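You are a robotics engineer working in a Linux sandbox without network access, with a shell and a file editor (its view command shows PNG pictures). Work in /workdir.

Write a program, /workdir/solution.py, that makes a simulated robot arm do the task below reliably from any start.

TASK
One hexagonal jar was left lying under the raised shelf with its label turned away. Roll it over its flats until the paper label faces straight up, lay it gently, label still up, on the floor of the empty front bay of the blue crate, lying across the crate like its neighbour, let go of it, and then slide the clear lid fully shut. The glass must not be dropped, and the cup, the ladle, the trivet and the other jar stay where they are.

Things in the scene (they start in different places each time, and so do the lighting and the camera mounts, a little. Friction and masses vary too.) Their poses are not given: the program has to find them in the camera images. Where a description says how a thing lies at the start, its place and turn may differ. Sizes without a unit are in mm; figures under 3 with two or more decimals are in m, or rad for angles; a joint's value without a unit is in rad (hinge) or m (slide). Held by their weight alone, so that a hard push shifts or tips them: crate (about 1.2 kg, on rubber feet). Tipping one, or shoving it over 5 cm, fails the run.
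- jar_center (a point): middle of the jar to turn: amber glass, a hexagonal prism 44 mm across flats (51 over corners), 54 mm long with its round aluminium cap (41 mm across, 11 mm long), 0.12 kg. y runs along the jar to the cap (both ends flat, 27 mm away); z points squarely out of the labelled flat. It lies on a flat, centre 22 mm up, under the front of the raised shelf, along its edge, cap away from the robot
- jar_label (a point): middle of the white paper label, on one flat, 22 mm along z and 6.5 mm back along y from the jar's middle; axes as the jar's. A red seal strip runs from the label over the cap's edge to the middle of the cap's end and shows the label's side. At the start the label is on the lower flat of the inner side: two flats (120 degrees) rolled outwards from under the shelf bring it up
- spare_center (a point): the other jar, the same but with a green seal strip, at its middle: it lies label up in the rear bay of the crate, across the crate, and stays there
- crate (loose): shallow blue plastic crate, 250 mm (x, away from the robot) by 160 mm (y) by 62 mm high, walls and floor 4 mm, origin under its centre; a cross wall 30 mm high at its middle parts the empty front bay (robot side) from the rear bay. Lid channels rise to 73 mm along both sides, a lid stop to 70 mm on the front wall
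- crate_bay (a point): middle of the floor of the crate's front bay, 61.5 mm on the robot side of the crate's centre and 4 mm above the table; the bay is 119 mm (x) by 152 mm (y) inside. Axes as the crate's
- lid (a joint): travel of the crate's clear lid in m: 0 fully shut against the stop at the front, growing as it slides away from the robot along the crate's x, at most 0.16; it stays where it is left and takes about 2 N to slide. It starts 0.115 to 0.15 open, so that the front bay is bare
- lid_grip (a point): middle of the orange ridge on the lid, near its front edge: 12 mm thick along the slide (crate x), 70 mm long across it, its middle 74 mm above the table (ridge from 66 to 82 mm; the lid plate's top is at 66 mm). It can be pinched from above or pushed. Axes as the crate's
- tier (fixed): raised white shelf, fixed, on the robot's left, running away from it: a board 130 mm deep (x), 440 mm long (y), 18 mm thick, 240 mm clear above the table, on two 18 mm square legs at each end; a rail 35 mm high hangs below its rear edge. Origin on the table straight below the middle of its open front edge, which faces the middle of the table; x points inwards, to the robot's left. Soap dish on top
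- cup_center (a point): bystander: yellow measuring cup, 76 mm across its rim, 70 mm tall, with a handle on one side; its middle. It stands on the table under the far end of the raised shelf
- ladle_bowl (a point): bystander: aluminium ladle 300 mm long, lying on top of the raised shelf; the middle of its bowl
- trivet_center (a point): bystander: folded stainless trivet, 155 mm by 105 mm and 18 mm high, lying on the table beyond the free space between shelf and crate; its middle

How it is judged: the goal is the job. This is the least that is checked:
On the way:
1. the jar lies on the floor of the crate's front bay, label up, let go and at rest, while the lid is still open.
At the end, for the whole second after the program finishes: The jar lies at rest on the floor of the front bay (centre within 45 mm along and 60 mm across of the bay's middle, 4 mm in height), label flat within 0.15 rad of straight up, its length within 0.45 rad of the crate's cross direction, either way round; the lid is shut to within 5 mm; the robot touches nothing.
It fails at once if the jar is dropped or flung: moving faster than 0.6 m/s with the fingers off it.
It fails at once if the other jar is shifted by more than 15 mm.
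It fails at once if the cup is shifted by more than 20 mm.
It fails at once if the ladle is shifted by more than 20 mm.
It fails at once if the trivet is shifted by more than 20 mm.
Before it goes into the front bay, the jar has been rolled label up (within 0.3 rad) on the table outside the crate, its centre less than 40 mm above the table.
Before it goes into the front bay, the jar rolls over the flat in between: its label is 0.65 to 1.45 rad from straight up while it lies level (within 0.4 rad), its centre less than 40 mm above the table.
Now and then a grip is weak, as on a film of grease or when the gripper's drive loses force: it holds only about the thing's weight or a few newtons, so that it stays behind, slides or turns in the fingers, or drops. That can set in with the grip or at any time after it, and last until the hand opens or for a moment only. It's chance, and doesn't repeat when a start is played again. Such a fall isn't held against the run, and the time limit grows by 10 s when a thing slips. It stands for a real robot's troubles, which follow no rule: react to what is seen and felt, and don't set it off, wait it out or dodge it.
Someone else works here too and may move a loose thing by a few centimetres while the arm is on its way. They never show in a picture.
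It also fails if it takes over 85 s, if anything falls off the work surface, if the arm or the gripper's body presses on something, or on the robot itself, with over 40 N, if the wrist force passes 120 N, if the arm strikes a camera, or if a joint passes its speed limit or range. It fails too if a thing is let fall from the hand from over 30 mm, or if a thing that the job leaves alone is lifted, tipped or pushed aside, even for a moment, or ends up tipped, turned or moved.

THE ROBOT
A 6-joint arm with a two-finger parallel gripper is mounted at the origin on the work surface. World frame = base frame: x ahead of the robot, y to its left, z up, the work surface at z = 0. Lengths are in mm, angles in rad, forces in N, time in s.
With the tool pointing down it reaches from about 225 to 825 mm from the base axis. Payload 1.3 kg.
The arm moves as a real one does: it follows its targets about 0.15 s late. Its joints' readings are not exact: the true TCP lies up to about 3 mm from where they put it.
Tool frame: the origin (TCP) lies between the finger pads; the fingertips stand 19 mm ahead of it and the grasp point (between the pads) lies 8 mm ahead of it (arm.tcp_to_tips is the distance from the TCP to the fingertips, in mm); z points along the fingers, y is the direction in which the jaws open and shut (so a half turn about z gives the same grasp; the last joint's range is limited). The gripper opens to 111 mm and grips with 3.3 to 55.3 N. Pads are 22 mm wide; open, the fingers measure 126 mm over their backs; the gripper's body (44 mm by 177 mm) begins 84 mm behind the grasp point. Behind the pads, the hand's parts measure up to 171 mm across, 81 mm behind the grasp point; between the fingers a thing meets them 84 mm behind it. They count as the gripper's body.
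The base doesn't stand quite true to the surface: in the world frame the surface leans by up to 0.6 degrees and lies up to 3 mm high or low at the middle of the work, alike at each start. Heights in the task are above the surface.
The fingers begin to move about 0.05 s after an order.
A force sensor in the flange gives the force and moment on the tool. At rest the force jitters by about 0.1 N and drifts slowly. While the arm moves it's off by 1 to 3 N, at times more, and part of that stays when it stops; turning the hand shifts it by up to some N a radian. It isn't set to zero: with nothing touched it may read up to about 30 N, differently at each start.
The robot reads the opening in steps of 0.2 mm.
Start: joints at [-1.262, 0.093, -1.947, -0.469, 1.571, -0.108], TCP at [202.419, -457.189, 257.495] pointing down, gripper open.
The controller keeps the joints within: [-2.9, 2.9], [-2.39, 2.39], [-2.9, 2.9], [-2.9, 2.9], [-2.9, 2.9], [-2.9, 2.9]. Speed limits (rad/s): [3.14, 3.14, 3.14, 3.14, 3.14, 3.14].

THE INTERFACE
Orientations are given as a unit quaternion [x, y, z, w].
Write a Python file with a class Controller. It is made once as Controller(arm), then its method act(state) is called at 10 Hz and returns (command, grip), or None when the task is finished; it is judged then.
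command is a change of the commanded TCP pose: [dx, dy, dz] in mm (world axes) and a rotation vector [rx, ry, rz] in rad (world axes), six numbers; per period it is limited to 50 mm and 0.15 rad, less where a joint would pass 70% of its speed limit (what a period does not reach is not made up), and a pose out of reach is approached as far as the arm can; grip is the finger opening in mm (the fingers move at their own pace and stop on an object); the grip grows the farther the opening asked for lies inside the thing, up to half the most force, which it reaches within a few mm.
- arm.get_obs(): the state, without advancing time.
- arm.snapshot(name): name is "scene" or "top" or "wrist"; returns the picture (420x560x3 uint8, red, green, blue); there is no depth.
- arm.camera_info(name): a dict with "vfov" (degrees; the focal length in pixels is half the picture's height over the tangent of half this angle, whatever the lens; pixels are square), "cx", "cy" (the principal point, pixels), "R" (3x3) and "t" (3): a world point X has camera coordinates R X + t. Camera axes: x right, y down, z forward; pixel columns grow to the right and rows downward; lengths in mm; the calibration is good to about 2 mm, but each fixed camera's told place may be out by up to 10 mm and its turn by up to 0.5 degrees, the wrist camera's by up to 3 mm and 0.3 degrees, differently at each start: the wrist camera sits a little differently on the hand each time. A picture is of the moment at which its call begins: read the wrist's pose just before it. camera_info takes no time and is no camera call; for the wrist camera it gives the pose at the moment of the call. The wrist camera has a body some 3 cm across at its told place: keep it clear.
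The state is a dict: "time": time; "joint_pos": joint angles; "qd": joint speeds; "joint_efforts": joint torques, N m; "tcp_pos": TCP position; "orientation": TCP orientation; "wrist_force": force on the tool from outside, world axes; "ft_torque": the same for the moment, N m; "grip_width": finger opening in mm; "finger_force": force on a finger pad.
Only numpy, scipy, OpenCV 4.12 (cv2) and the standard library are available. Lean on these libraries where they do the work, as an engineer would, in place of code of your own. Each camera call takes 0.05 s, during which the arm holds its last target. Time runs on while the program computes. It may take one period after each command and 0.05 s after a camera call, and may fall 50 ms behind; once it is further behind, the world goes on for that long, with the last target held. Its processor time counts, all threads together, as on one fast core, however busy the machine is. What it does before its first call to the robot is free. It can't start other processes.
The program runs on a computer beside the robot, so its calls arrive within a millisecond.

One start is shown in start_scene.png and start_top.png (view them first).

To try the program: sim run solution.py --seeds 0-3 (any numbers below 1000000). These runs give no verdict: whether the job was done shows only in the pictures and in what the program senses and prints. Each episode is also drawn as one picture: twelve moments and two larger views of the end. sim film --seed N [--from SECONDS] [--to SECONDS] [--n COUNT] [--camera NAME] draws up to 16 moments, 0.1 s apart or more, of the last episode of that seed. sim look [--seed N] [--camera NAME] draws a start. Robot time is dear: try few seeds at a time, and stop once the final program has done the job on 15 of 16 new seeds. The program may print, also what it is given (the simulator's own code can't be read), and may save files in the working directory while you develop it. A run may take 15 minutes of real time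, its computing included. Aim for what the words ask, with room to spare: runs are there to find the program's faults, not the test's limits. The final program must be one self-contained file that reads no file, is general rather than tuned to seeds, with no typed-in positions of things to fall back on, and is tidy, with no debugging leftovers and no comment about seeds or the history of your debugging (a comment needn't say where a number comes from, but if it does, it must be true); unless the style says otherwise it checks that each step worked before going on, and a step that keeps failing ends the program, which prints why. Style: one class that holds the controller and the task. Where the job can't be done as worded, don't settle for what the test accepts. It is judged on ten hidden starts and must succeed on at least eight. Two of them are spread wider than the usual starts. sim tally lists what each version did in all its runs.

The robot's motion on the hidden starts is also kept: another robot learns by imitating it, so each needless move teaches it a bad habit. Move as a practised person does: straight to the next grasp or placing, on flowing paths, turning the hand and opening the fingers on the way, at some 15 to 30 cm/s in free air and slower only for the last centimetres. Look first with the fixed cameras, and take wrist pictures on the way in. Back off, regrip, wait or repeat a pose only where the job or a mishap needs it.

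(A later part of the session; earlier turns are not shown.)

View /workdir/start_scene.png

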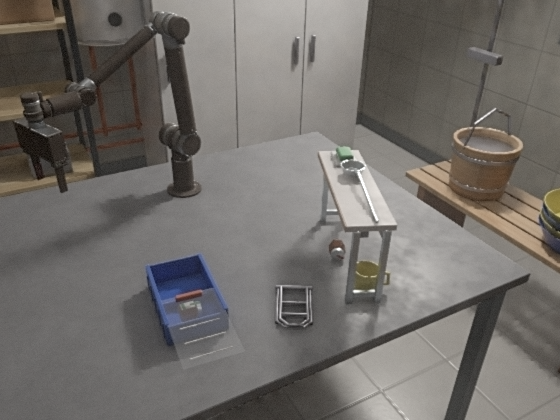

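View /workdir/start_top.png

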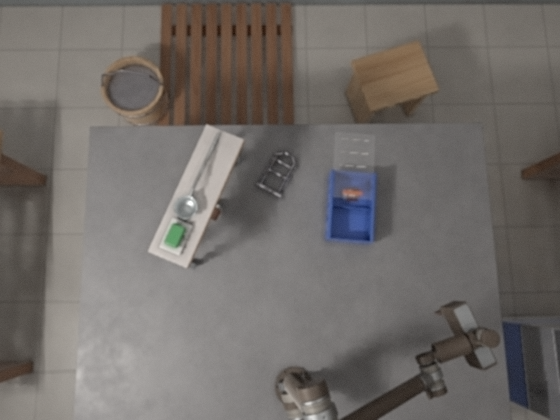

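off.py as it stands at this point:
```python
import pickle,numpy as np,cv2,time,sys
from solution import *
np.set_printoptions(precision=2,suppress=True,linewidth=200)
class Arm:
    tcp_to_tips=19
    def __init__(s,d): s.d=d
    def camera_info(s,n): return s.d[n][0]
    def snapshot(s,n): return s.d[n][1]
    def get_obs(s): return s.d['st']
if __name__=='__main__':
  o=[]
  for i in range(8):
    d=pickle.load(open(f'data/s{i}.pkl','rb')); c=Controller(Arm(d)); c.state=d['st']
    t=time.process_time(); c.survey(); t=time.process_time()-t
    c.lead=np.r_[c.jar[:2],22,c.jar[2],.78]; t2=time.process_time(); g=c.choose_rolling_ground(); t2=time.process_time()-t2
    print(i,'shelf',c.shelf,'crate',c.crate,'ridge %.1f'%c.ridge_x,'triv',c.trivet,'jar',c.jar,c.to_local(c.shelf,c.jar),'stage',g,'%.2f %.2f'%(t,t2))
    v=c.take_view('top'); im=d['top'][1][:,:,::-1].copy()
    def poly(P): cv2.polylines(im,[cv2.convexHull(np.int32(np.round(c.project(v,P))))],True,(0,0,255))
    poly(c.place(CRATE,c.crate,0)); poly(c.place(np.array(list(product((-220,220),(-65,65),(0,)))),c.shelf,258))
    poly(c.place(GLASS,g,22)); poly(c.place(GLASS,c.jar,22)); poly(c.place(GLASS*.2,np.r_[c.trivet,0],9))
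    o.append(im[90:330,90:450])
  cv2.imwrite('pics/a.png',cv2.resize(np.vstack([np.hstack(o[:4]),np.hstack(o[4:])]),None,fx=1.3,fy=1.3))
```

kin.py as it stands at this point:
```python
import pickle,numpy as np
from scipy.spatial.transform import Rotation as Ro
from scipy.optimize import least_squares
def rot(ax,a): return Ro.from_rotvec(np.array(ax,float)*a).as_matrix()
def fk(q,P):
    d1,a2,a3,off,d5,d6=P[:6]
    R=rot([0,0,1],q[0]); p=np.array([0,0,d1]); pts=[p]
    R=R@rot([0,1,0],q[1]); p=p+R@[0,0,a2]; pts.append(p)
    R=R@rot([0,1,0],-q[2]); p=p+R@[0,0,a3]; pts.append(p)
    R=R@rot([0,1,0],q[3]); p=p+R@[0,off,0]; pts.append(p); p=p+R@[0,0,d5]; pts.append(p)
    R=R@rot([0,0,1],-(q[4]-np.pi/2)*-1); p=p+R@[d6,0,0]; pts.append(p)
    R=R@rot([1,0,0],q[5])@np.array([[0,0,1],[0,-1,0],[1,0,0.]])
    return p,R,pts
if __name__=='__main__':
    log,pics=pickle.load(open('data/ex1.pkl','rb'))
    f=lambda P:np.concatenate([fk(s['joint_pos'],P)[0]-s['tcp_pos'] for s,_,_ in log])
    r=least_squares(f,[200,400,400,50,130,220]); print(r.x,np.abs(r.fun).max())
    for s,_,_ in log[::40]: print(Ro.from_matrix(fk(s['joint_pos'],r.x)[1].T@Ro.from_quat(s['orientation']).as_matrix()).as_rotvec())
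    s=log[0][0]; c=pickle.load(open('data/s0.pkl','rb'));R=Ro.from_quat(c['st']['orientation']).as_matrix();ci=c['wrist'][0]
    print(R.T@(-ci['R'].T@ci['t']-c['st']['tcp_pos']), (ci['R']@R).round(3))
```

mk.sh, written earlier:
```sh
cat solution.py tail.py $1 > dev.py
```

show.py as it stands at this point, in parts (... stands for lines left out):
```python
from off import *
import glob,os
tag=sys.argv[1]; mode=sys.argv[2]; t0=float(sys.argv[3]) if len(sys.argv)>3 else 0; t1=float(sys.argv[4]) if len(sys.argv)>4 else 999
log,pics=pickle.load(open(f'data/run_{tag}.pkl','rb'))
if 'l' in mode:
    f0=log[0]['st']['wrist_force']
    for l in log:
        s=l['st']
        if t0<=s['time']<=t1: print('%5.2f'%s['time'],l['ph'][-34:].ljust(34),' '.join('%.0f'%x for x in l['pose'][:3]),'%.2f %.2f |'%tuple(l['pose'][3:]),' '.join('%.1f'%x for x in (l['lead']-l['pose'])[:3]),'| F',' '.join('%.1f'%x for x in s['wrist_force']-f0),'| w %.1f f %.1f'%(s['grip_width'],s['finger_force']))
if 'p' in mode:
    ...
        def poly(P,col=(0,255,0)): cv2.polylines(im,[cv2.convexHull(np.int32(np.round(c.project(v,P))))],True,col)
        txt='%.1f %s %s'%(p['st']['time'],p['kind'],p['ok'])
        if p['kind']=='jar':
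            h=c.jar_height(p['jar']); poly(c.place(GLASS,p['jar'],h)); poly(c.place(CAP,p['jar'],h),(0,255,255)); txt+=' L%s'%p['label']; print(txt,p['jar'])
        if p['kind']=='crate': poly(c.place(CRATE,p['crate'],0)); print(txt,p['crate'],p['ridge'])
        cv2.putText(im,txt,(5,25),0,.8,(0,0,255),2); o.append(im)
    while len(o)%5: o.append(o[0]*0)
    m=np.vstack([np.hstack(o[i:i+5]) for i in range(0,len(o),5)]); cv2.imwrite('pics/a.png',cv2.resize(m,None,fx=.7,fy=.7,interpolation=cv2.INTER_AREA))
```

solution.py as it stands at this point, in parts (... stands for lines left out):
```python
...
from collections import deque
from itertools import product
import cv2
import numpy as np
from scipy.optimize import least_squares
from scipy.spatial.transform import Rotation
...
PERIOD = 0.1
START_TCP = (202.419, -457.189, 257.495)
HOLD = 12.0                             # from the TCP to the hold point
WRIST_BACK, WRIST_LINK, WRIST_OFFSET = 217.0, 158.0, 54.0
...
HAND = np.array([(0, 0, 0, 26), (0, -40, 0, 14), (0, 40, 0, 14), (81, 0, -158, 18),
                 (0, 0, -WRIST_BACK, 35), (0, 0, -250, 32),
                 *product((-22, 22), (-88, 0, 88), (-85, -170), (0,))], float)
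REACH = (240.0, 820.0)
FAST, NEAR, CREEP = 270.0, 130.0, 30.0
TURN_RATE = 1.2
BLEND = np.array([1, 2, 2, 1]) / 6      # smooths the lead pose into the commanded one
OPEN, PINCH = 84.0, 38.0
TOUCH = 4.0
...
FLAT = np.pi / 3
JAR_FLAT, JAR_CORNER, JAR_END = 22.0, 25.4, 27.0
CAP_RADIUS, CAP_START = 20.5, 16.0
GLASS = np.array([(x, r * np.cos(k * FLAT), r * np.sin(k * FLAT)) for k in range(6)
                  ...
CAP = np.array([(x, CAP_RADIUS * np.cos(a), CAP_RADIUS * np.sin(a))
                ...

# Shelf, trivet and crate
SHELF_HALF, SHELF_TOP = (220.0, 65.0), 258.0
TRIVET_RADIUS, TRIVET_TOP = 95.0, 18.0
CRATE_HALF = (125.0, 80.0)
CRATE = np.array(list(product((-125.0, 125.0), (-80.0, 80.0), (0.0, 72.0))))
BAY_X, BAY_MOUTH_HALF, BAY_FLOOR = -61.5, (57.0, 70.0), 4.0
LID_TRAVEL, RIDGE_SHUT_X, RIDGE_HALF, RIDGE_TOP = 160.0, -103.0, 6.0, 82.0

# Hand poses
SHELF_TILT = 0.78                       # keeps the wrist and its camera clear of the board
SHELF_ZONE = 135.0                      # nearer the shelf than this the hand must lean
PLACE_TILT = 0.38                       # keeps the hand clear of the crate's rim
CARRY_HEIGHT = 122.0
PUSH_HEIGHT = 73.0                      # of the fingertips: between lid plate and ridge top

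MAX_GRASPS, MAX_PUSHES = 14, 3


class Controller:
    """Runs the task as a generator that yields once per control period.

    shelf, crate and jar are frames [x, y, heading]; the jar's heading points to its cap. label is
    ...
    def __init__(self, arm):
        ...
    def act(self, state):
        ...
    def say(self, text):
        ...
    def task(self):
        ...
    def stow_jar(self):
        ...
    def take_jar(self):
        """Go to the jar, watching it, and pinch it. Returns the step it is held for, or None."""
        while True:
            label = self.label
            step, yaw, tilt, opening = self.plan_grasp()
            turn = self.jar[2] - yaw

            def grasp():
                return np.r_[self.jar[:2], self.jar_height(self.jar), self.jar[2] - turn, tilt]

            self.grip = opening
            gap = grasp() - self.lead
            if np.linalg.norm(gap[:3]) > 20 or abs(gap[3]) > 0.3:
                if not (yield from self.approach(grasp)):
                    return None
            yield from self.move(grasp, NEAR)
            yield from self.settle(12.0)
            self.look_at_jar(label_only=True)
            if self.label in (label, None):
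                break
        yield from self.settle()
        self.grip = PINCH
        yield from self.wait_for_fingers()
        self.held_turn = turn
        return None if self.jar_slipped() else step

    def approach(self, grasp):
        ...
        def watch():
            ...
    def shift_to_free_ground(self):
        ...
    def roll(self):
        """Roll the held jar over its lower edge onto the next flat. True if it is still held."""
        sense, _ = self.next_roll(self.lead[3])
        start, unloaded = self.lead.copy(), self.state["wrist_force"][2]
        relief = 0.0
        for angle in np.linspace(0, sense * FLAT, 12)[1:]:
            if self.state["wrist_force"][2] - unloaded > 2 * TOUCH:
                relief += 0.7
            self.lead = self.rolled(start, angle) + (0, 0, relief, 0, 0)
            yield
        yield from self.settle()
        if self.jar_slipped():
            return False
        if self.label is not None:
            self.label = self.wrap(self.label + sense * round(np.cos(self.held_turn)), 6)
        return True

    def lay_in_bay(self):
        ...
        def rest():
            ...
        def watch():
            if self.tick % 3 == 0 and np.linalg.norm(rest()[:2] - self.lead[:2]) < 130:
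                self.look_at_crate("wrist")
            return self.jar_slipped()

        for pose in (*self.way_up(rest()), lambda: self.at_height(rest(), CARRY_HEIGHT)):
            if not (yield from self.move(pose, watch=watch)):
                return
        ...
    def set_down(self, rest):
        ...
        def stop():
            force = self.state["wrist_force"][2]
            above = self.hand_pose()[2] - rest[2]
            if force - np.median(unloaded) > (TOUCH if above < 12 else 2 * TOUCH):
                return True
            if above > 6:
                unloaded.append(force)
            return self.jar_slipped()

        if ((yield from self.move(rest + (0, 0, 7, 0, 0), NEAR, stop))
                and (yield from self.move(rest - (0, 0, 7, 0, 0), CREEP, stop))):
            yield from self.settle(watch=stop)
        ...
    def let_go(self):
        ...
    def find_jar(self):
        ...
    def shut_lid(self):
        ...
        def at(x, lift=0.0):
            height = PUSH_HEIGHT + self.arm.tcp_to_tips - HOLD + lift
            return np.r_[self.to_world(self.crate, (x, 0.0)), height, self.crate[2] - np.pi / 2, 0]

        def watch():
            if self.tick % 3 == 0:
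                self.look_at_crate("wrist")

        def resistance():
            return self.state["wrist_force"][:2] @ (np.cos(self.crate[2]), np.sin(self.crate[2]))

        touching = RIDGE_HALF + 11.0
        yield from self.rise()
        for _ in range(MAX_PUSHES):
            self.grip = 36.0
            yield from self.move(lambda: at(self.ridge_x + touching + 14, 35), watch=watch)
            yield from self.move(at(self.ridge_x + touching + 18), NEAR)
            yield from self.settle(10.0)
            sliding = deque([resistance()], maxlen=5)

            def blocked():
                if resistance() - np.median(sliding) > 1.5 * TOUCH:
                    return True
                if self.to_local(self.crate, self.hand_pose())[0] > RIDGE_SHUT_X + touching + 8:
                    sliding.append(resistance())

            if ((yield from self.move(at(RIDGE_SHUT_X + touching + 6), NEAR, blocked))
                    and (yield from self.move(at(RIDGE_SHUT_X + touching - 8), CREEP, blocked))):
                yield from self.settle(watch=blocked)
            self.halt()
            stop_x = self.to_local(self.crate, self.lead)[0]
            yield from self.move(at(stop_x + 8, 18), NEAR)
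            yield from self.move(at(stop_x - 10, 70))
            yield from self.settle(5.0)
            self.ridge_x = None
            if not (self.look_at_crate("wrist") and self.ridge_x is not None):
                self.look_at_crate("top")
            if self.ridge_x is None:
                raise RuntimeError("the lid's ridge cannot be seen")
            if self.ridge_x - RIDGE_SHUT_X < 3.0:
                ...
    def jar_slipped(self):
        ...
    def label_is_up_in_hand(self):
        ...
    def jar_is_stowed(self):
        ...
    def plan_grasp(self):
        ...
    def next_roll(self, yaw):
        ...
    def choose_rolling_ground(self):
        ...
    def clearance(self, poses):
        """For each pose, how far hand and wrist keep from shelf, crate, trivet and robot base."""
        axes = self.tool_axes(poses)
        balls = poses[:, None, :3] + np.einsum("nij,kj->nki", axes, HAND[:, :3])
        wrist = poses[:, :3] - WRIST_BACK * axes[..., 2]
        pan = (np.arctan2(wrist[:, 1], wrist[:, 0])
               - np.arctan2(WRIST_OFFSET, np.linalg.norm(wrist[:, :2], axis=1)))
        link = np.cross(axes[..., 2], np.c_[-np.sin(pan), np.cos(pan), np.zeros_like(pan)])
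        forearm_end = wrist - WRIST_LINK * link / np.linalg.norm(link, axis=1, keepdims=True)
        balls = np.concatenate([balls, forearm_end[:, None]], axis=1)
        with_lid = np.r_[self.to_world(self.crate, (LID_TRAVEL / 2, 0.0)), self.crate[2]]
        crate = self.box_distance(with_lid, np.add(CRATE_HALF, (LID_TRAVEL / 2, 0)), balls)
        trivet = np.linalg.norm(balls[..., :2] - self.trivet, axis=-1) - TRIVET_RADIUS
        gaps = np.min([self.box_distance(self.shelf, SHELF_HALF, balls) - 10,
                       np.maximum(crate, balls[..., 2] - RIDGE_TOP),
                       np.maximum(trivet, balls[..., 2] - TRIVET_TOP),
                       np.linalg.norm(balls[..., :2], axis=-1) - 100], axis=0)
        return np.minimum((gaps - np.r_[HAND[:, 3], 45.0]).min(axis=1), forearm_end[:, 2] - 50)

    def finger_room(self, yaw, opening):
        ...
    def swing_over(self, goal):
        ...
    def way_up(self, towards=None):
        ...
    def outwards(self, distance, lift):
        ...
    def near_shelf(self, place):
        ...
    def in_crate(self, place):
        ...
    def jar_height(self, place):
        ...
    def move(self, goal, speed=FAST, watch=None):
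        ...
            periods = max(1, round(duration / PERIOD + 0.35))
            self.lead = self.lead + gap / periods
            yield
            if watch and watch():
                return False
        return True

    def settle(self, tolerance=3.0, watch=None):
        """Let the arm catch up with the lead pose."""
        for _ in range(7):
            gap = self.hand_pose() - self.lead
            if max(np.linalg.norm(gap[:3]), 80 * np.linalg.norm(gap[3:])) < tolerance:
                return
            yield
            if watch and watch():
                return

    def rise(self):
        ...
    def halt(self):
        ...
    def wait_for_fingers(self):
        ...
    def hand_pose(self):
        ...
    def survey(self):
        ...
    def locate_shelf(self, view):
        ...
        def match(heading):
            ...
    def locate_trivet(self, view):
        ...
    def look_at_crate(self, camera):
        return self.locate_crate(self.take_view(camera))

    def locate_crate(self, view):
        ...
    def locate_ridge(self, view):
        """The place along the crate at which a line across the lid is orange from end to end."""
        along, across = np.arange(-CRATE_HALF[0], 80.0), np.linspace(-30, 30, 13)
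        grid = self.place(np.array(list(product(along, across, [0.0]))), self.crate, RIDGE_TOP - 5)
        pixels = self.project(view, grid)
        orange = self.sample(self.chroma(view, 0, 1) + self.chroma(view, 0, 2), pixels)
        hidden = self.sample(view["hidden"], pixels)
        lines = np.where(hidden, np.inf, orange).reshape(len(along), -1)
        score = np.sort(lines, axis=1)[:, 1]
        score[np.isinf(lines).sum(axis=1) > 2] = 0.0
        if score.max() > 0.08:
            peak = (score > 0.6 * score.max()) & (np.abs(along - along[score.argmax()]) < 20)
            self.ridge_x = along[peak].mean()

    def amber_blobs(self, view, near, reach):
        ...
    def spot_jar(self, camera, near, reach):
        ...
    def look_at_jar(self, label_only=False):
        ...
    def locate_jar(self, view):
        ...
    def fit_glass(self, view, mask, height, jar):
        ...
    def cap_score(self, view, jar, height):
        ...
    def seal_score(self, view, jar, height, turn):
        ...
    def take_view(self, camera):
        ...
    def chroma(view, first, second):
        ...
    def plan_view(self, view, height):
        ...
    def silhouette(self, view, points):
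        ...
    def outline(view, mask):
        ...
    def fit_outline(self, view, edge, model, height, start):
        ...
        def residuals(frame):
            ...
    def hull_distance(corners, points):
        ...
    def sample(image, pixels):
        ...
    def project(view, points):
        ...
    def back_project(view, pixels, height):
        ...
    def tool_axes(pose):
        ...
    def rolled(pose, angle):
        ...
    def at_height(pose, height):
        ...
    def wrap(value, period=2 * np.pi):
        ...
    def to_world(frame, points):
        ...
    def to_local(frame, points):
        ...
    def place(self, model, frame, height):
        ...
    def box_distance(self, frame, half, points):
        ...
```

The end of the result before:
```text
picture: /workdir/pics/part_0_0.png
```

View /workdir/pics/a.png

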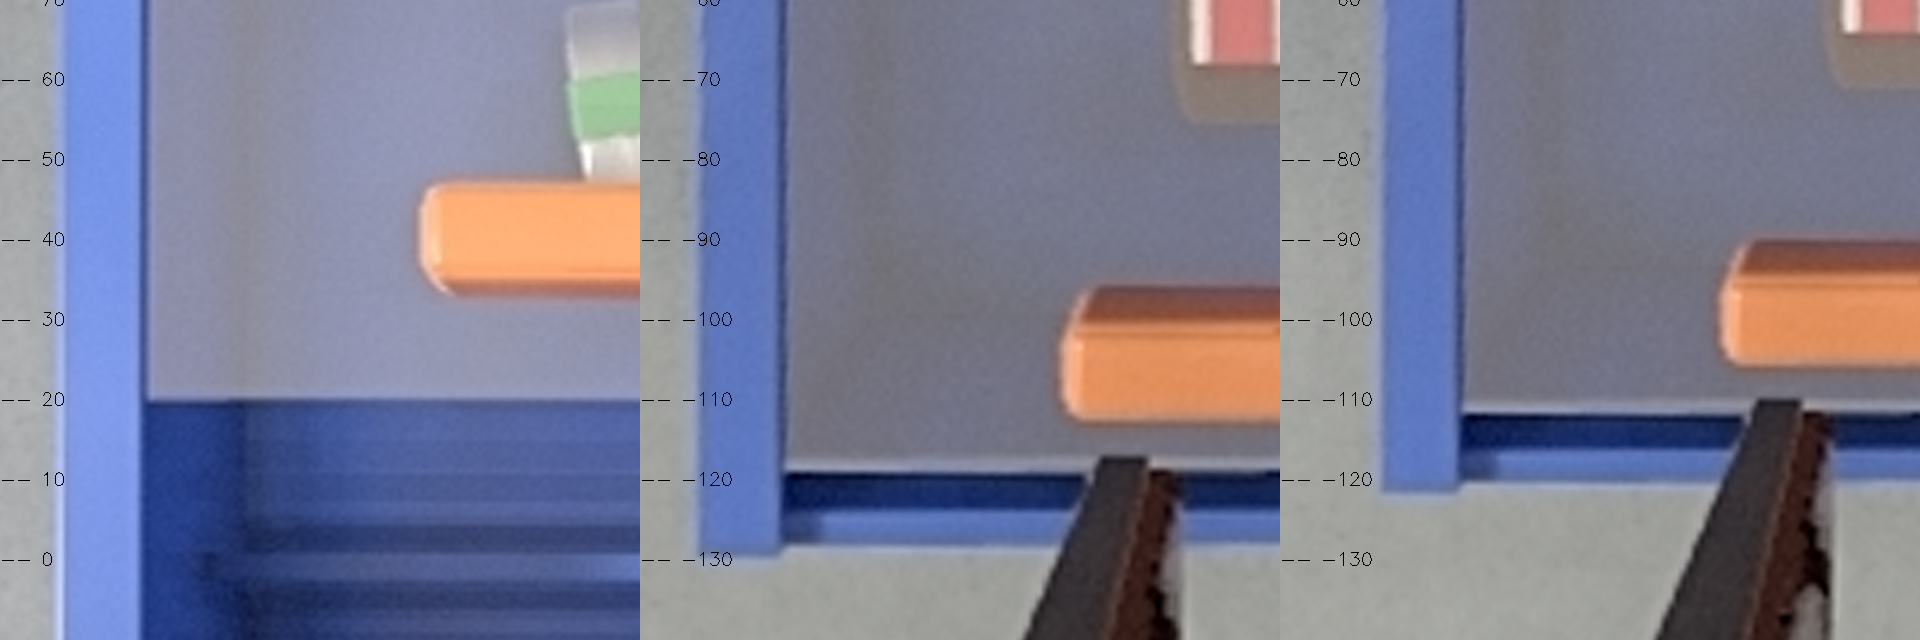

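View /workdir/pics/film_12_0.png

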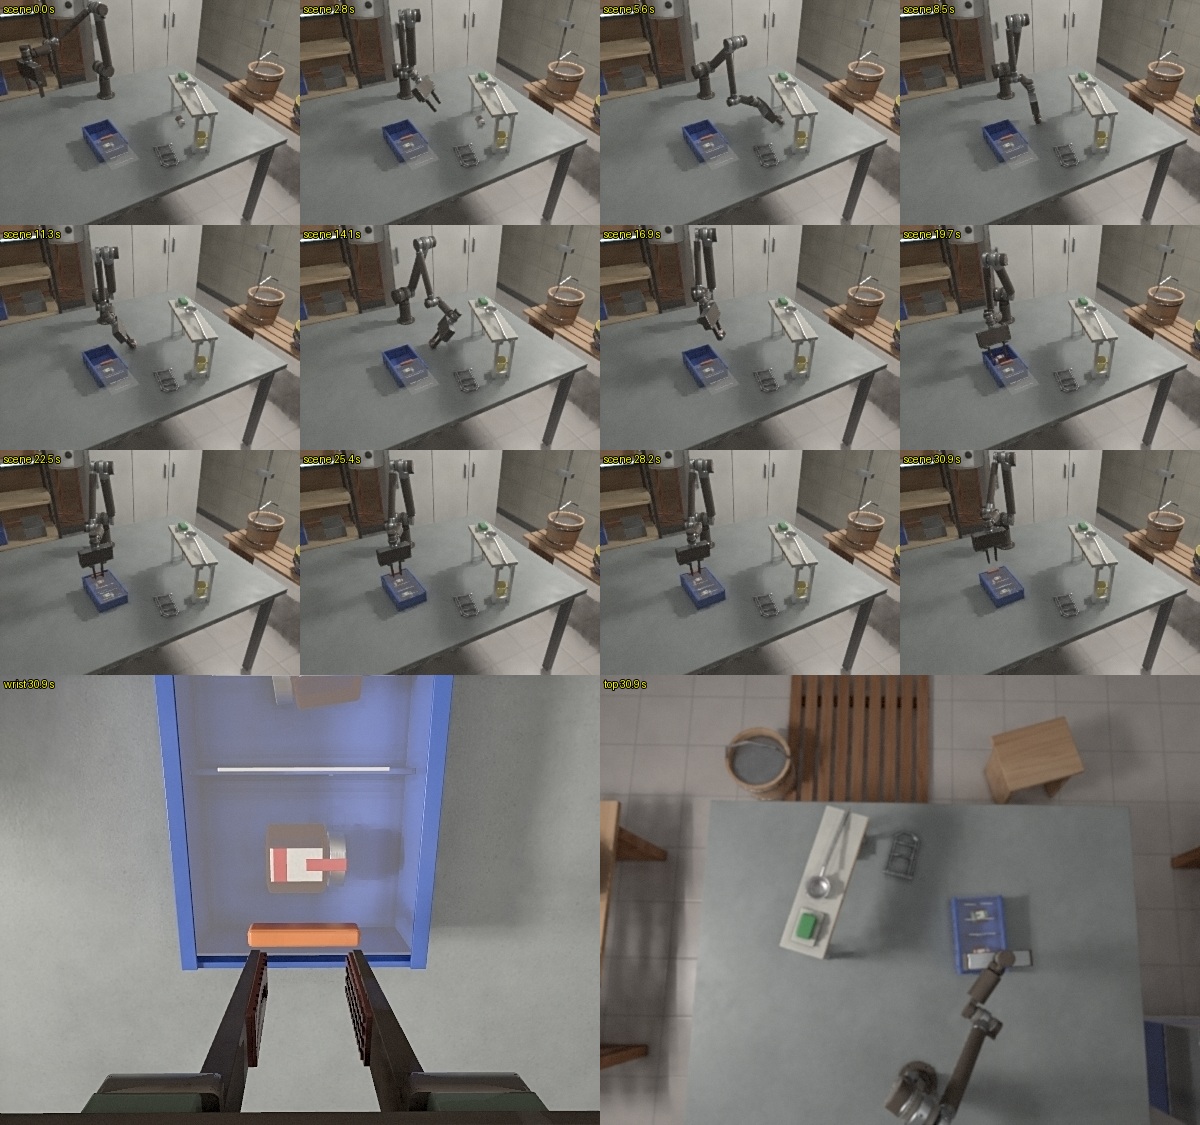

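```bash
cd /workdir; python3 - <<'E'
s=open('solution.py').read()
def rep(a,b):
    global s
    assert a in s,a
    s=s.replace(a,b)
a=s.index('        def resistance():'); b=s.index('            self.ridge_x = None\n            if not (self.look')
s=s[:a]+'''        def stopped():
            """The crate slides under little more force than the lid, so a small rise counts."""
            force = self.state["finger_force"]
            if self.to_local(self.crate, self.hand_pose())[0] > RIDGE_SHUT_X + RIDGE_TOUCH + 10:
                sliding.append(force)
                return force > 2 * TOUCH
            return force > 1.25 * np.median(sliding) + 0.3

        sliding = deque([TOUCH], maxlen=5)
        yield from self.rise()
        for _ in range(MAX_TRIES):
            self.grip = 36.0
            yield from self.move(lambda: at(self.ridge_x + RIDGE_TOUCH + 14, 35), watch=watch)
            yield from self.move(at(self.ridge_x + RIDGE_TOUCH + 18), NEAR)
            self.look_at_crate("wrist")
            yield from self.settle(20.0)
            if ((yield from self.move(at(RIDGE_SHUT_X + RIDGE_TOUCH + 11), NEAR, stopped))
                    and (yield from self.move(at(RIDGE_SHUT_X + RIDGE_TOUCH - 5), CREEP, stopped))):
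                yield from self.settle(2.0, watch=stopped)
            self.halt()
            stop_x = self.to_local(self.crate, self.lead)[0]
            yield from self.move(at(stop_x + 14, 8), NEAR)
            yield from self.move(at(stop_x + 14, 60))
            self.grip = OPEN
            yield from self.settle(6.0)
'''+s[b:]
rep("LID_TRAVEL, RIDGE_SHUT_X, RIDGE_HALF, RIDGE_TOP = 160.0, -103.0, 6.0, 82.0","LID_TRAVEL, RIDGE_SHUT_X, RIDGE_TOP = 160.0, -100.5, 82.0\nRIDGE_TOUCH = 17.0                      # from the ridge's middle to a touching finger's middle")
rep("PUSH_HEIGHT = 73.0","PUSH_HEIGHT = 74.0")
s=s.replace("MAX_PUSHES","MAX_TRIES")
rep('''        score[np.isinf(lines).sum(axis=1) > 2] = 0.0
        if score.max() > 0.08:
            peak = (score > 0.6 * score.max()) & (np.abs(along - along[score.argmax()]) < 20)
            self.ridge_x = along[peak].mean()
''','''        unseen = np.isinf(lines).sum(axis=1) > 2
        score[unseen] = 0.0
        around = np.abs(along - along[score.argmax()]) < 16
        if score.max() > 0.08 and not unseen[around].any():
            self.ridge_x = along[around & (score > 0.6 * score.max())].mean()
''')
rep("self.crate, RIDGE_TOP - 5)","self.crate, RIDGE_TOP - 8)")
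rep('''        return self.locate_crate(self.take_view(camera))
''','''        view = self.take_view(camera)
        if self.held_turn is not None:
            pose = self.hand_pose()
            view["hidden"] |= self.silhouette(view, self.place(1.35 * GLASS, pose[[0, 1, 3]], pose[2]))
        return self.locate_crate(view)
''')
rep('''    def settle(self, tolerance=3.0, watch=None):
        """Let the arm catch up with the lead pose."""
        for _ in range(7):
            gap = self.hand_pose() - self.lead
            if max(np.linalg.norm(gap[:3]), 80 * np.linalg.norm(gap[3:])) < tolerance:
''','''    def settle(self, distance, angle=0.2, watch=None):
        """Let the arm catch up with the lead pose to within a distance and an angle."""
        for _ in range(7):
            gap = self.hand_pose() - self.lead
            if np.linalg.norm(gap[:3]) < distance and np.linalg.norm(gap[3:]) < angle:
''')
rep("        yield from self.settle()\n        self.grip = PINCH","        yield from self.settle(6.0, 0.07)\n        self.grip = PINCH")
rep("        yield from self.settle()\n        if self.jar_slipped","        yield from self.settle(10.0, 0.06)\n        if self.jar_slipped")
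rep("self.settle(12.0)","self.settle(12.0, 0.15)")
rep("self.settle(watch=stop)","self.settle(3.0, watch=stop)")
open('solution.py','w').write(s)
E
sh mk.sh; sim run dev.py --seeds 0-3
```

```text
seed 0: ran (23.84 s, 0.14 s of it while the program computed)
  peaks (forces smoothed over 0.04 s; joint_speed as a share of its limit): {'wrist_N': 12.2, 'joint_speed': 0.47}
  printed:
    tag 59579
      0.0 s  plan shift [-0.28  0.78 84.  ] jar [508.25 295.31  -0.28] label -2
      7.3 s  plan roll [-0.3  -0.45 84.  ] jar [400.15  59.52  -0.3 ] label -2
     11.1 s  plan roll [-0.32 -0.67 84.  ] jar [394.56  28.72  -0.32] label -1
     18.0 s  The jar lies label up in the front bay.
     22.5 s  The lid is shut.
seed 1: ran (24.97 s, 0.12 s of it while the program computed)
  peaks (forces smoothed over 0.04 s; joint_speed as a share of its limit): {'wrist_N': 9.13, 'joint_speed': 0.42}
  printed:
    tag 52222
      0.0 s  plan shift [ 0.24  0.78 84.  ] jar [564.9  331.5    0.24] label -2
      8.2 s  plan roll [-0.19 -0.45 84.  ] jar [521.4   -6.8   -0.19] label -2
     12.1 s  plan roll [-0.21 -0.67 84.  ] jar [512.63 -36.67  -0.21] label -1
     19.3 s  The jar lies label up in the front bay.
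     23.6 s  The lid is shut.
seed 2: ran (24.02 s, 0.12 s of it while the program computed)
  peaks (forces smoothed over 0.04 s; joint_speed as a share of its limit): {'wrist_N': 8.54, 'joint_speed': 0.42}
  printed:
    tag 94849
      0.0 s  plan shift [ 0.12  0.78 84.  ] jar [514.   340.12   0.12] label -2
      7.8 s  plan roll [-0.31 -0.45 84.  ] jar [502.49  35.55  -0.31] label -2
     11.6 s  plan roll [-0.33 -0.67 84.  ] jar [495.64   4.93  -0.33] label -1
     18.5 s  The jar lies label up in the front bay.
     22.7 s  The lid is shut.
seed 3: ran (24.11 s, 0.11 s of it while the program computed)
  peaks (forces smoothed over 0.04 s; joint_speed as a share of its limit): {'wrist_N': 8.63, 'joint_speed': 0.49}
  printed:
    tag 45937
      0.0 s  plan shift [-0.12  0.78 84.  ] jar [531.19 339.91  -0.12] label -2
      7.5 s  plan roll [-0.52 -0.45 84.  ] jar [532.58  99.79  -0.52] label -2
     11.4 s  plan roll [-0.54 -0.67 84.  ] jar [521.73  70.24  -0.54] label -1
     18.5 s  The jar lies label up in the front bay.
     22.8 s  The lid is shut.
seed 0 drawn, picture: /workdir/pics/film_16_0.png
seed 1 drawn, picture: /workdir/pics/film_16_1.png
seed 2 drawn, picture: /workdir/pics/film_16_2.png
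seed 3 drawn, picture: /workdir/pics/film_16_3.png
4 run
```

```bash
cd /workdir; cat > audit.py <<'E'
from off import *
from kin import fk
P=[206.05,410.59,337.32,53.7,158.19,204.85]
o=[]
for tag in sys.argv[1:]:
    log,pics=pickle.load(open(f'data/run_{tag}.pkl','rb'))
    c=Controller(None); c.__dict__.update(pics[-1]['pre']); 
    poses=np.array([l['pose'] for l in log]); q=np.array([l['st']['joint_pos'] for l in log])
    balls=poses[:,None,:3]+np.einsum('nij,kj->nki',c.tool_axes(poses),HAND[:,:3])
    d=c.box_distance(c.shelf,SHELF_HALF,balls); dz=np.abs(balls[...,2]-249)-9
    board=np.where((d>0)&(dz>0),np.hypot(d,dz),np.maximum(d,dz))-HAND[:,3]
    legs=np.min([np.linalg.norm(balls[...,:2]-c.to_world(c.shelf,(s*208,-53)),axis=-1) for s in(-1,1)],0)-13-HAND[:,3]
    cr=[p for p in pics if p.get('kind')=='crate' and p['ok']]
    j=[p for p in pics if p.get('kind')=='jar' and p['ok']]
    jl=[p for p in j if p['st']['time']<cr[0]['st']['time']] if cr else j
    ff=[l['st']['finger_force'] for l in log if l['grip']==PINCH and 50<l['st']['grip_width']<55]
    first=[p for p in j if c.near_shelf(p['jar'])]
    print(tag,'T%.1f'%log[-1]['st']['time'],'cam %.0f hand %.0f legs %.0f'%(board[:,3].min(),board.min(),legs.min()),'qmax',np.abs(q).max(0),'ff %.0f-%.0f'%(min(ff),max(ff)),
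      '\n    jar0',c.to_local(c.shelf,first[-1]['jar']).round(),'jarmoved %.0f'%np.linalg.norm(first[0]['jar'][:2]-first[-1]['jar'][:2]),'bay',(c.to_local(c.crate,j[-1]['jar'])-(BAY_X,0)).round(),
      *(('top-wrist',(cr[0]['pre']['crate']-cr[-2]['crate'])[:2].round(),'shove',(cr[-1]['crate']-cr[-2]['crate'])[:2].round(1),'ridge',cr[-1]['ridge']) if len(cr)>1 else ()),'miss',[(p['kind'][0],round(p['st']['time'],1)) for p in pics if p.get('ok') is not None and not p['ok'] and p['st']['time']>3.3])
    im=[p for p in pics if p['cam']=='wrist'][-1]['im'][:,:,::-1].copy(); cv2.putText(im,tag,(5,25),0,.8,(0,0,255),2); o.append(im)
while len(o)%4: o.append(o[0]*0)
cv2.imwrite('pics/a.png',cv2.resize(np.vstack([np.hstack(o[i:i+4]) for i in range(0,len(o),4)]),None,fx=.7,fy=.7,interpolation=cv2.INTER_AREA))
E
python3 audit.py 59579 52222 94849 45937; python3 show.py 52222 l 18.5
```

View /workdir/pics/a.png

```text
59579 T22.5 cam 32 hand 32 legs 46 qmax [1.26 0.89 2.67 1.87 2.35 1.74] ff 28-28 
    jar0 [-70. -27.] jarmoved 3 bay [ 1. -2.] top-wrist [ 0. -4.] shove [-3.6  0. ] ridge -101.5 miss [('c', 19.3)]
52222 T23.6 cam 40 hand 40 legs 90 qmax [1.26 0.86 2.5  1.36 2.35 1.93] ff 28-28 
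    jar0 [-18. -45.] jarmoved 2 bay [ 2. -0.] top-wrist [-8. 10.] shove [-3.6  0.6] ridge -101.5 miss [('c', 16.7), ('c', 17.1)]
94849 T22.7 cam 34 hand 34 legs 41 qmax [1.26 0.9  2.6  1.73 2.37 1.7 ] ff 28-28 
    jar0 [-58. -34.] jarmoved 2 bay [-1. -3.] top-wrist [ 4. -2.] shove [-3.4 -1. ] ridge -101.5 miss [('c', 16.1)]
45937 T22.8 cam 33 hand 33 legs 80 qmax [1.26 0.97 2.65 1.93 2.31 1.23] ff 6-28 
    jar0 [-20. -29.] jarmoved 3 bay [ 2. -2.] top-wrist [  2. -15.] shove [-3.5  0.2] ridge -101.5 miss [('c', 16.1)]
18.52 stow_jar/lay_in_bay/set_down/move  488 -392 60 -1.37 0.38 | -2.2 3.6 -32.8 | F -0.5 6.0 1.0 | w 54.0 f 27.6
18.62 stow_jar/lay_in_bay/set_down/move  488 -392 48 -1.37 0.38 | -1.9 3.2 -23.9 | F -0.2 5.1 -0.2 | w 54.0 f 27.6
18.73 stow_jar/lay_in_bay/set_down/move  487 -391 38 -1.37 0.38 | -1.0 1.9 -16.6 | F 0.3 4.5 -0.1 | w 54.0 f 27.6
18.82 stow_jar/lay_in_bay/set_down/move  487 -390 32 -1.37 0.38 | -0.6 1.2 -13.1 | F 0.4 5.5 0.7 | w 54.0 f 27.6
18.93 tow_jar/lay_in_bay/set_down/settle 486 -390 28 -1.37 0.38 | -0.5 0.8 -9.2 | F 0.0 5.5 0.9 | w 54.0 f 27.6
19.02 tow_jar/lay_in_bay/set_down/settle 487 -389 26 -1.37 0.38 | -0.9 0.7 -7.0 | F -1.7 6.0 2.9 | w 54.0 f 27.6
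19.12 stow_jar/let_go/wait_for_fingers   488 -390 26 -1.37 0.39 | 0.0 0.0 0.0 | F -2.6 5.9 7.8 | w 54.0 f 27.6
19.23 stow_jar/let_go/wait_for_fingers   487 -390 23 -1.37 0.38 | 1.3 -0.3 3.1 | F 0.0 4.4 1.3 | w 57.4 f 0.0
19.32 shut_lid/rise/move                 488 -390 24 -1.37 0.39 | -0.0 -0.3 25.5 | F 0.2 4.2 3.1 | w 70.7 f 0.0
19.48 shut_lid/rise/move                 488 -388 23 -1.37 0.39 | 0.2 -1.5 50.6 | F 0.6 4.7 3.1 | w 75.8 f 0.0
19.57 shut_lid/rise/move                 486 -387 23 -1.37 0.38 | 1.9 -3.2 75.4 | F 0.3 5.9 -0.5 | w 76.0 f 0.0
19.68 shut_lid/rise/move                 487 -388 34 -1.37 0.38 | 1.4 -2.3 88.1 | F -1.7 4.5 1.9 | w 76.0 f 0.0
19.77 shut_lid/move                      487 -387 50 -1.37 0.38 | 23.3 2.4 70.4 | F 1.0 4.2 0.9 | w 76.0 f 0.0
19.88 shut_lid/move                      487 -388 72 -1.37 0.39 | 44.4 7.9 47.6 | F 0.3 5.7 1.1 | w 72.5 f 0.0
19.98 shut_lid/move                      490 -389 92 -1.37 0.38 | 63.8 13.6 26.0 | F -1.7 4.9 1.8 | w 58.7 f 0.0
20.12 shut_lid/move                      501 -386 111 -1.37 0.34 | 74.3 15.7 6.4 | F -0.9 7.0 2.4 | w 38.5 f 0.0
20.23 shut_lid/move                      512 -385 114 -1.37 0.29 | 85.4 18.6 1.6 | F -0.8 6.7 0.5 | w 36.3 f 0.0
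20.32 shut_lid/move                      533 -381 122 -1.37 0.23 | 65.4 15.6 -17.3 | F 0.8 5.5 2.0 | w 36.0 f 0.0
20.48 shut_lid/move                      562 -370 121 -1.36 0.14 | 38.0 4.9 -28.6 | F 1.3 5.3 0.4 | w 36.0 f 0.0
20.57 shut_lid/move                      579 -364 119 -1.36 0.09 | 22.3 -1.1 -38.1 | F 0.8 5.1 0.6 | w 36.0 f 0.0
20.68 shut_lid/settle                    591 -362 115 -1.36 0.05 | 10.0 -3.1 -33.6 | F 0.9 5.9 1.5 | w 36.0 f 0.0
20.82 shut_lid/settle                    600 -359 103 -1.36 0.02 | 0.7 -6.5 -22.0 | F 1.2 6.1 0.7 | w 36.0 f 0.0
20.93 shut_lid/move                      600 -361 94 -1.37 0.00 | -11.7 -6.3 -13.4 | F 1.7 5.8 0.9 | w 36.0 f 0.0
21.02 shut_lid/move                      599 -364 86 -1.37 -0.01 | -23.5 -6.6 -5.3 | F 1.7 6.1 0.0 | w 36.0 f 0.0
21.12 shut_lid/move                      600 -365 85 -1.37 -0.00 | -37.4 -7.9 -3.6 | F 1.6 6.0 -0.2 | w 36.0 f 0.0
21.23 shut_lid/move                      599 -365 83 -1.37 0.01 | -49.1 -11.0 -2.3 | F 1.7 5.6 1.0 | w 36.0 f 0.0
21.32 shut_lid/move                      587 -365 75 -1.37 -0.00 | -49.1 -13.1 6.2 | F 1.9 5.8 -1.4 | w 36.0 f 0.0
21.43 shut_lid/move                      577 -367 76 -1.37 0.00 | -51.9 -13.8 5.3 | F 4.3 6.0 -1.9 | w 36.0 f 1.2
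21.52 shut_lid/move                      565 -369 76 -1.37 0.00 | -52.6 -14.0 5.0 | F 4.6 6.7 -1.8 | w 36.0 f 1.2
21.62 shut_lid/move                      553 -372 76 -1.37 0.00 | -52.8 -14.2 5.0 | F 3.5 5.7 -2.7 | w 36.0 f 1.2
21.73 shut_lid/move                      540 -374 76 -1.37 0.00 | -52.8 -14.4 5.0 | F 4.7 6.3 -0.8 | w 36.0 f 1.2
21.82 shut_lid/move                      528 -377 76 -1.37 0.01 | -52.9 -14.5 4.9 | F 4.1 7.3 -0.7 | w 36.0 f 1.2
21.93 shut_lid/move                      515 -379 76 -1.37 0.01 | -43.0 -12.5 4.9 | F 3.5 6.8 -2.9 | w 36.0 f 1.2
22.02 shut_lid/move                      502 -382 77 -1.37 0.01 | -32.9 -10.3 4.3 | F 4.7 7.6 -2.6 | w 36.0 f 1.2
22.12 shut_lid/move                      490 -386 79 -1.37 0.00 | -23.4 -6.9 2.4 | F 4.3 7.7 -2.7 | w 36.0 f 1.2
22.23 shut_lid/move                      480 -389 80 -1.37 0.00 | -16.4 -4.4 1.1 | F 4.6 7.6 -1.2 | w 36.0 f 1.1
22.32 shut_lid/move                      474 -391 81 -1.37 0.00 | -12.5 -3.0 0.4 | F 4.0 8.0 -1.8 | w 36.0 f 1.1
22.43 shut_lid/move                      470 -392 81 -1.37 0.00 | -11.1 -2.5 0.1 | F 3.7 7.5 -1.9 | w 36.0 f 1.1
22.52 shut_lid/settle                    467 -393 81 -1.37 0.00 | -8.0 -1.8 0.0 | F 3.5 7.5 -0.7 | w 36.0 f 1.1
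22.62 shut_lid/move                      466 -393 81 -1.37 0.00 | 6.9 1.2 3.9 | F 6.2 6.6 -3.2 | w 36.0 f 2.3
22.73 shut_lid/move                      463 -393 81 -1.37 0.00 | 16.4 3.1 8.0 | F 5.7 7.1 -2.7 | w 36.0 f 1.8
22.82 shut_lid/move                      463 -393 81 -1.37 0.00 | 16.4 3.2 33.9 | F 5.6 7.1 -2.0 | w 36.0 f 1.6
22.93 shut_lid/move                      463 -394 82 -1.37 -0.01 | 16.3 3.6 59.3 | F 2.3 7.7 -0.4 | w 36.0 f 0.2
23.02 shut_lid/settle                    466 -396 88 -1.37 -0.01 | 13.9 6.1 53.4 | F 1.5 6.5 -0.9 | w 36.0 f 0.0
23.12 shut_lid/settle                    469 -397 100 -1.38 -0.01 | 10.3 7.0 41.5 | F 1.4 5.7 -2.1 | w 39.4 f 0.0
23.23 shut_lid/settle                    472 -398 115 -1.38 -0.01 | 8.1 7.5 25.5 | F 2.6 5.7 -0.2 | w 53.3 f 0.0
23.32 shut_lid/settle                    474 -397 130 -1.38 -0.00 | 5.8 6.7 11.0 | F 0.7 6.3 0.0 | w 68.9 f 0.0
23.43 shut_lid/settle                    474 -396 138 -1.38 -0.00 | 5.3 6.3 3.2 | F 2.1 6.4 0.2 | w 81.5 f 0.0
23.52 shut_lid/settle                    475 -395 140 -1.38 -0.01 | 4.5 4.5 1.3 | F 1.7 6.2 -0.5 | w 83.6 f 0.0
23.62                                    477 -393 140 -1.37 -0.00 | 2.8 2.4 1.0 | F 1.5 5.3 0.1 | w 83.9 f 0.0
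```

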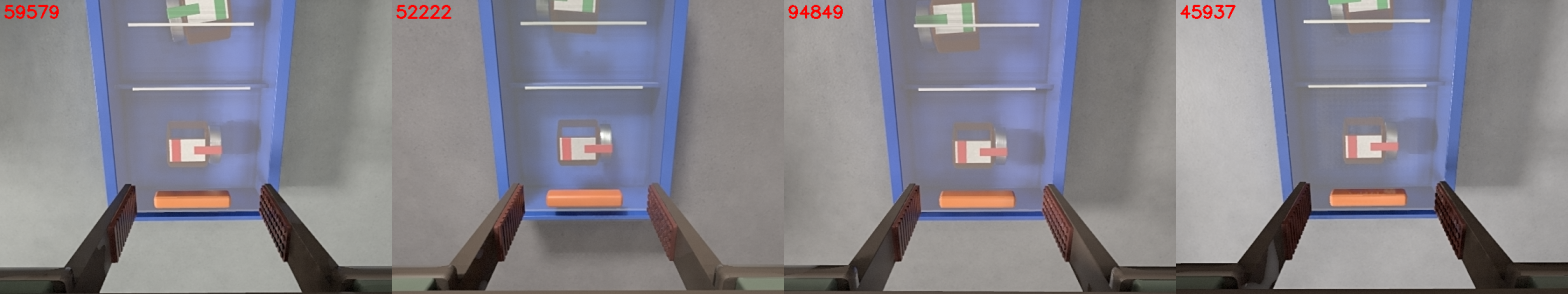

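```bash
cd /workdir; python3 show.py 45937 l | awk '{print}' | grep -E "w 5[0-9]\.. f ([0-9]\.|1[0-9]\.)" | head -30;  python3 - <<'E'
s=open('solution.py').read()
def rep(a,b):
    global s
    assert a in s,a
    s=s.replace(a,b)
rep('''            if ((yield from self.move(at(RIDGE_SHUT_X + RIDGE_TOUCH + 11), NEAR, stopped))
                    and (yield from self.move(at(RIDGE_SHUT_X + RIDGE_TOUCH - 5), CREEP, stopped))):
                yield from self.settle(2.0, watch=stopped)
''','''            for short, speed in ((11, NEAR), (1, CREEP), (-9, CREEP / 3)):
                pose = at(RIDGE_SHUT_X + RIDGE_TOUCH + short)
                if not (yield from self.move(pose, speed, stopped)):
                    break
''')
rep("160.0, -100.5, 82.0","160.0, -101.0, 82.0")
rep("RIDGE_SHUT_X < 3.0","RIDGE_SHUT_X < 2.5")
open('solution.py','w').write(s)
E
sh mk.sh; sim run dev.py --seeds 4-11 | tee out.txt | grep -v drawn; python3 audit.py $(grep tag out.txt | awk '{print $2}')
```

View /workdir/pics/a.png

```text
 7.31 stow_jar/let_go/wait_for_fingers   531 97 19 -0.52 0.78 | -0.1 1.2 4.1 | F -2.1 -2.4 -5.2 | w 57.4 f 0.0
 9.71 stow_jar/roll                      532 101 22 -0.51 -0.45 | -1.9 -5.2 1.9 | F -2.6 -1.1 0.6 | w 54.0 f 11.7
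 9.81 stow_jar/roll                      534 102 22 -0.51 -0.43 | -4.7 -8.4 2.7 | F -2.1 -0.2 -0.4 | w 54.0 f 5.8
11.21 stow_jar/let_go/wait_for_fingers   523 73 22 -0.53 0.58 | -2.7 4.7 0.1 | F -2.0 -1.2 -0.8 | w 57.4 f 0.0
18.41 stow_jar/let_go/wait_for_fingers   491 -256 22 -1.64 0.38 | 1.3 -0.9 3.4 | F -2.0 -0.7 -1.3 | w 57.4 f 0.0
19.16 shut_lid/move                      494 -257 92 -1.64 0.37 | 77.7 -4.0 25.4 | F -1.5 -0.4 -2.5 | w 58.7 f 0.0
22.36 shut_lid/settle                    473 -262 114 -1.65 -0.01 | 7.6 8.0 26.9 | F -2.7 1.0 -0.5 | w 53.3 f 0.0
seed 4: ran (24.26 s, 0.11 s of it while the program computed)
  peaks (forces smoothed over 0.04 s; joint_speed as a share of its limit): {'wrist_N': 11.69, 'joint_speed': 0.47}
  printed:
    tag 74462
      0.0 s  plan shift [-0.02  0.78 84.  ] jar [633.17 266.91  -0.02] label -2
      7.7 s  plan roll [-0.42 -0.45 84.  ] jar [583.3   17.13  -0.42] label -2
     11.4 s  plan roll [-0.44 -0.67 84.  ] jar [574.59 -11.31  -0.44] label -1
     18.4 s  The jar lies label up in the front bay.
     22.9 s  The lid is shut.
seed 5: ran (23.91 s, 0.11 s of it while the program computed)
  peaks (forces smoothed over 0.04 s; joint_speed as a share of its limit): {'wrist_N': 15.43, 'joint_speed': 0.54}
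  printed:
    tag 59204
      0.0 s  plan shift [-0.3   0.78 84.  ] jar [523.38 260.3   -0.3 ] label -2
      7.2 s  plan roll [-0.34 -0.45 84.  ] jar [440.49  45.37  -0.34] label -2
     11.0 s  plan roll [-0.35 -0.67 84.  ] jar [435.17  16.23  -0.35] label -1
     18.1 s  The jar lies label up in the front bay.
     22.6 s  The lid is shut.
seed 6: ran (24.17 s, 0.12 s of it while the program computed)
  peaks (forces smoothed over 0.04 s; joint_speed as a share of its limit): {'wrist_N': 8.73, 'joint_speed': 0.51}
  printed:
    tag 39542
      0.0 s  plan shift [ 0.08  0.78 84.  ] jar [476.38 341.32   0.08] label -2
      7.8 s  plan roll [-0.33 -0.45 84.  ] jar [513.47  97.27  -0.33] label -2
     11.6 s  plan roll [-0.34 -0.67 84.  ] jar [507.95  67.04  -0.34] label -1
     18.6 s  The jar lies label up in the front bay.
     22.8 s  The lid is shut.
seed 7: ran (24.17 s, 0.17 s of it while the program computed)
  peaks (forces smoothed over 0.04 s; joint_speed as a share of its limit): {'wrist_N': 12.82, 'joint_speed': 0.46}
  printed:
    tag 65542
      0.0 s  plan shift [ 0.1   0.78 84.  ] jar [355.21 205.81   0.1 ] label -2
      7.5 s  plan roll [-0.31 -0.45 84.  ] jar [396.73 -54.76  -0.31] label -2
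     11.3 s  plan roll [-0.32 -0.67 84.  ] jar [385.32 -82.56  -0.32] label -1
     18.2 s  The jar lies label up in the front bay.
     22.8 s  The lid is shut.
seed 8: ran (50.7 s, 0.1 s of it while the program computed)
  peaks (forces smoothed over 0.04 s; joint_speed as a share of its limit): {'wrist_N': 16.49, 'joint_speed': 0.5}
  printed:
    tag 50686
      0.0 s  plan shift [-0.24  0.78 84.  ] jar [436.44 244.3   -0.24] label -2
      7.4 s  plan roll [-0.66 -0.45 84.  ] jar [460.03 -25.56  -0.66] label -2
     11.3 s  plan roll [-0.67 -0.67 84.  ] jar [443.87 -50.76  -0.67] label -1
     18.9 s  plan shift [-1.68  0.   84.  ] jar [ 484.39 -286.88   -1.68] label None
     24.6 s  plan roll [-0.24 -0.45 84.  ] jar [ 335.38 -183.44   -0.24] label None
     27.6 s  plan roll [-0.21 -0.45 84.  ] jar [ 324.85 -197.46   -0.21] label None
     31.2 s  plan roll [-0.21 -0.45 84.  ] jar [ 311.07 -223.33   -0.21] label None
     34.8 s  plan roll [-0.22 -0.45 84.  ] jar [ 297.86 -248.48   -0.22] label None
     38.2 s  plan roll [-0.26 -0.67 84.  ] jar [ 284.57 -274.58   -0.26] label -1
     44.9 s  The jar lies label up in the front bay.
     49.4 s  The lid is shut.
seed 9: ran (25.84 s, 0.19 s of it while the program computed)
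  peaks (forces smoothed over 0.04 s; joint_speed as a share of its limit): {'wrist_N': 14.46, 'joint_speed': 0.39}
  printed:
    tag 71915
      0.0 s  plan shift [-0.44  0.78 84.  ] jar [534.95 214.77  -0.44] label -2
      7.4 s  plan roll [-0.46 -0.45 84.  ] jar [403.97  10.6   -0.46] label -2
     11.2 s  plan roll [-0.47 -0.67 84.  ] jar [393.66 -18.56  -0.47] label -1
     15.1 s  plan lay [-0.47  0.   84.  ] jar [383.44 -48.75  -0.47] label 0
     20.6 s  The jar lies label up in the front bay.
     24.5 s  The lid is shut.
seed 10: ran (42.19 s, 0.19 s of it while the program computed)
  peaks (forces smoothed over 0.04 s; joint_speed as a share of its limit): {'wrist_N': 115.21, 'joint_speed': 0.94}
  printed:
    tag 117048
      0.0 s  plan shift [-0.36  0.78 84.  ] jar [476.91 172.02  -0.36] label -2
      8.0 s  plan shift [ 0.01  0.78 84.  ] jar [464.79 -10.83  -1.56] label -2
     13.4 s  The jar is not in the fingers.
     15.5 s  plan shift [-0.25  0.78 84.  ] jar [467.59  -9.14   6.04] label None
     19.8 s  The jar is not in the fingers.
     21.5 s  plan shift [ 0.04  0.78 84.  ] jar [481.    40.71   0.04] label None
     25.2 s  The jar is not in the fingers.
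     26.9 s  plan shift [-0.78  0.78 84.  ] jar [505.18  79.74   0.79] label None
     30.8 s  The jar is not in the fingers.
     32.5 s  plan shift [ 0.11  0.78 84.  ] jar [566.48 108.3    0.11] label None
     36.2 s  The jar is not in the fingers.
     40.8 s  Stopping: the jar cannot be found lying on the table or in the front bay.
seed 11: ran (24.59 s, 0.24 s of it while the program computed)
  peaks (forces smoothed over 0.04 s; joint_speed as a share of its limit): {'wrist_N': 12.93, 'joint_speed': 0.46}
  printed:
    tag 86114
      0.0 s  plan shift [ 0.08  0.78 84.  ] jar [347.22 329.11   0.08] label -2
      7.9 s  plan roll [-0.35 -0.45 84.  ] jar [401.64  43.2   -0.35] label -2
     11.7 s  plan roll [-0.37 -0.67 84.  ] jar [394.39  12.86  -0.37] label -1
     18.7 s  The jar lies label up in the front bay.
     23.2 s  The lid is shut.
8 run
74462 T22.9 cam 32 hand 32 legs 94 qmax [1.26 0.96 2.45 1.74 2.36 1.54] ff 28-28 
    jar0 [ -7. -27.] jarmoved 2 bay [ 6. -2.] top-wrist [-8.  2.] shove [1.4 0.1] ridge -102.0 miss []
59204 T22.6 cam 34 hand 34 legs 83 qmax [1.26 0.99 2.66 2.09 2.36 1.7 ] ff 7-28 
    jar0 [-15. -33.] jarmoved 1 bay [ 7. -1.] top-wrist [-5. -3.] shove [ 3.3 -0.9] ridge -101.0 miss [('c', 16.2)]
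39542 T22.8 cam 31 hand 31 legs 69 qmax [1.26 0.88 2.63 1.84 2.36 1.61] ff 28-28 
    jar0 [-34. -22.] jarmoved 2 bay [ 1. -3.] top-wrist [ 4. -7.] shove [-1.8  0.4] ridge -101.5 miss [('c', 16.5)]
65542 T22.8 cam 33 hand 33 legs 53 qmax [1.26 0.73 2.55 1.86 2.33 2.17] ff 23-28 
    jar0 [-66. -29.] jarmoved 2 bay [ 2. -1.] top-wrist [ 2. -7.] shove [-2.   0.7] ridge -102.5 miss [('c', 16.2), ('c', 19.6)]
50686 T49.4 cam 31 hand 31 legs 85 qmax [1.26 0.97 2.68 2.26 2.35 2.53] ff 3-28 
    jar0 [-19. -19.] jarmoved 4 bay [1. 1.] top-wrist [  3. -13.] shove [-0.2 -0.4] ridge -102.5 miss [('c', 16.1), ('j', 17.9), ('c', 42.5)]
71915 T24.5 cam 34 hand 34 legs 50 qmax [1.26 0.88 2.67 1.75 2.36 1.69] ff 11-28 
    jar0 [-75. -33.] jarmoved 2 bay [10. -5.] top-wrist [10.  3.] shove [4.  1.2] ridge -101.5 miss [('j', 19.6)]
117048 T40.8 cam 13 hand 13 legs -21 qmax [1.26 1.19 2.65 2.89 2.35 2.77] ff 2-27 
    jar0 [109. -52.] jarmoved 99 bay [185. 273.] miss [('j', 37.8), ('j', 39.3), ('j', 40.8)]
86114 T23.2 cam 36 hand 36 legs 48 qmax [1.26 0.96 2.67 2.21 2.36 1.75] ff 21-28 
    jar0 [-55. -38.] jarmoved 4 bay [ 4. -4.] top-wrist [-12.  -1.] shove [-0.5  0.1] ridge -101.0 miss [('c', 16.2)]
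```

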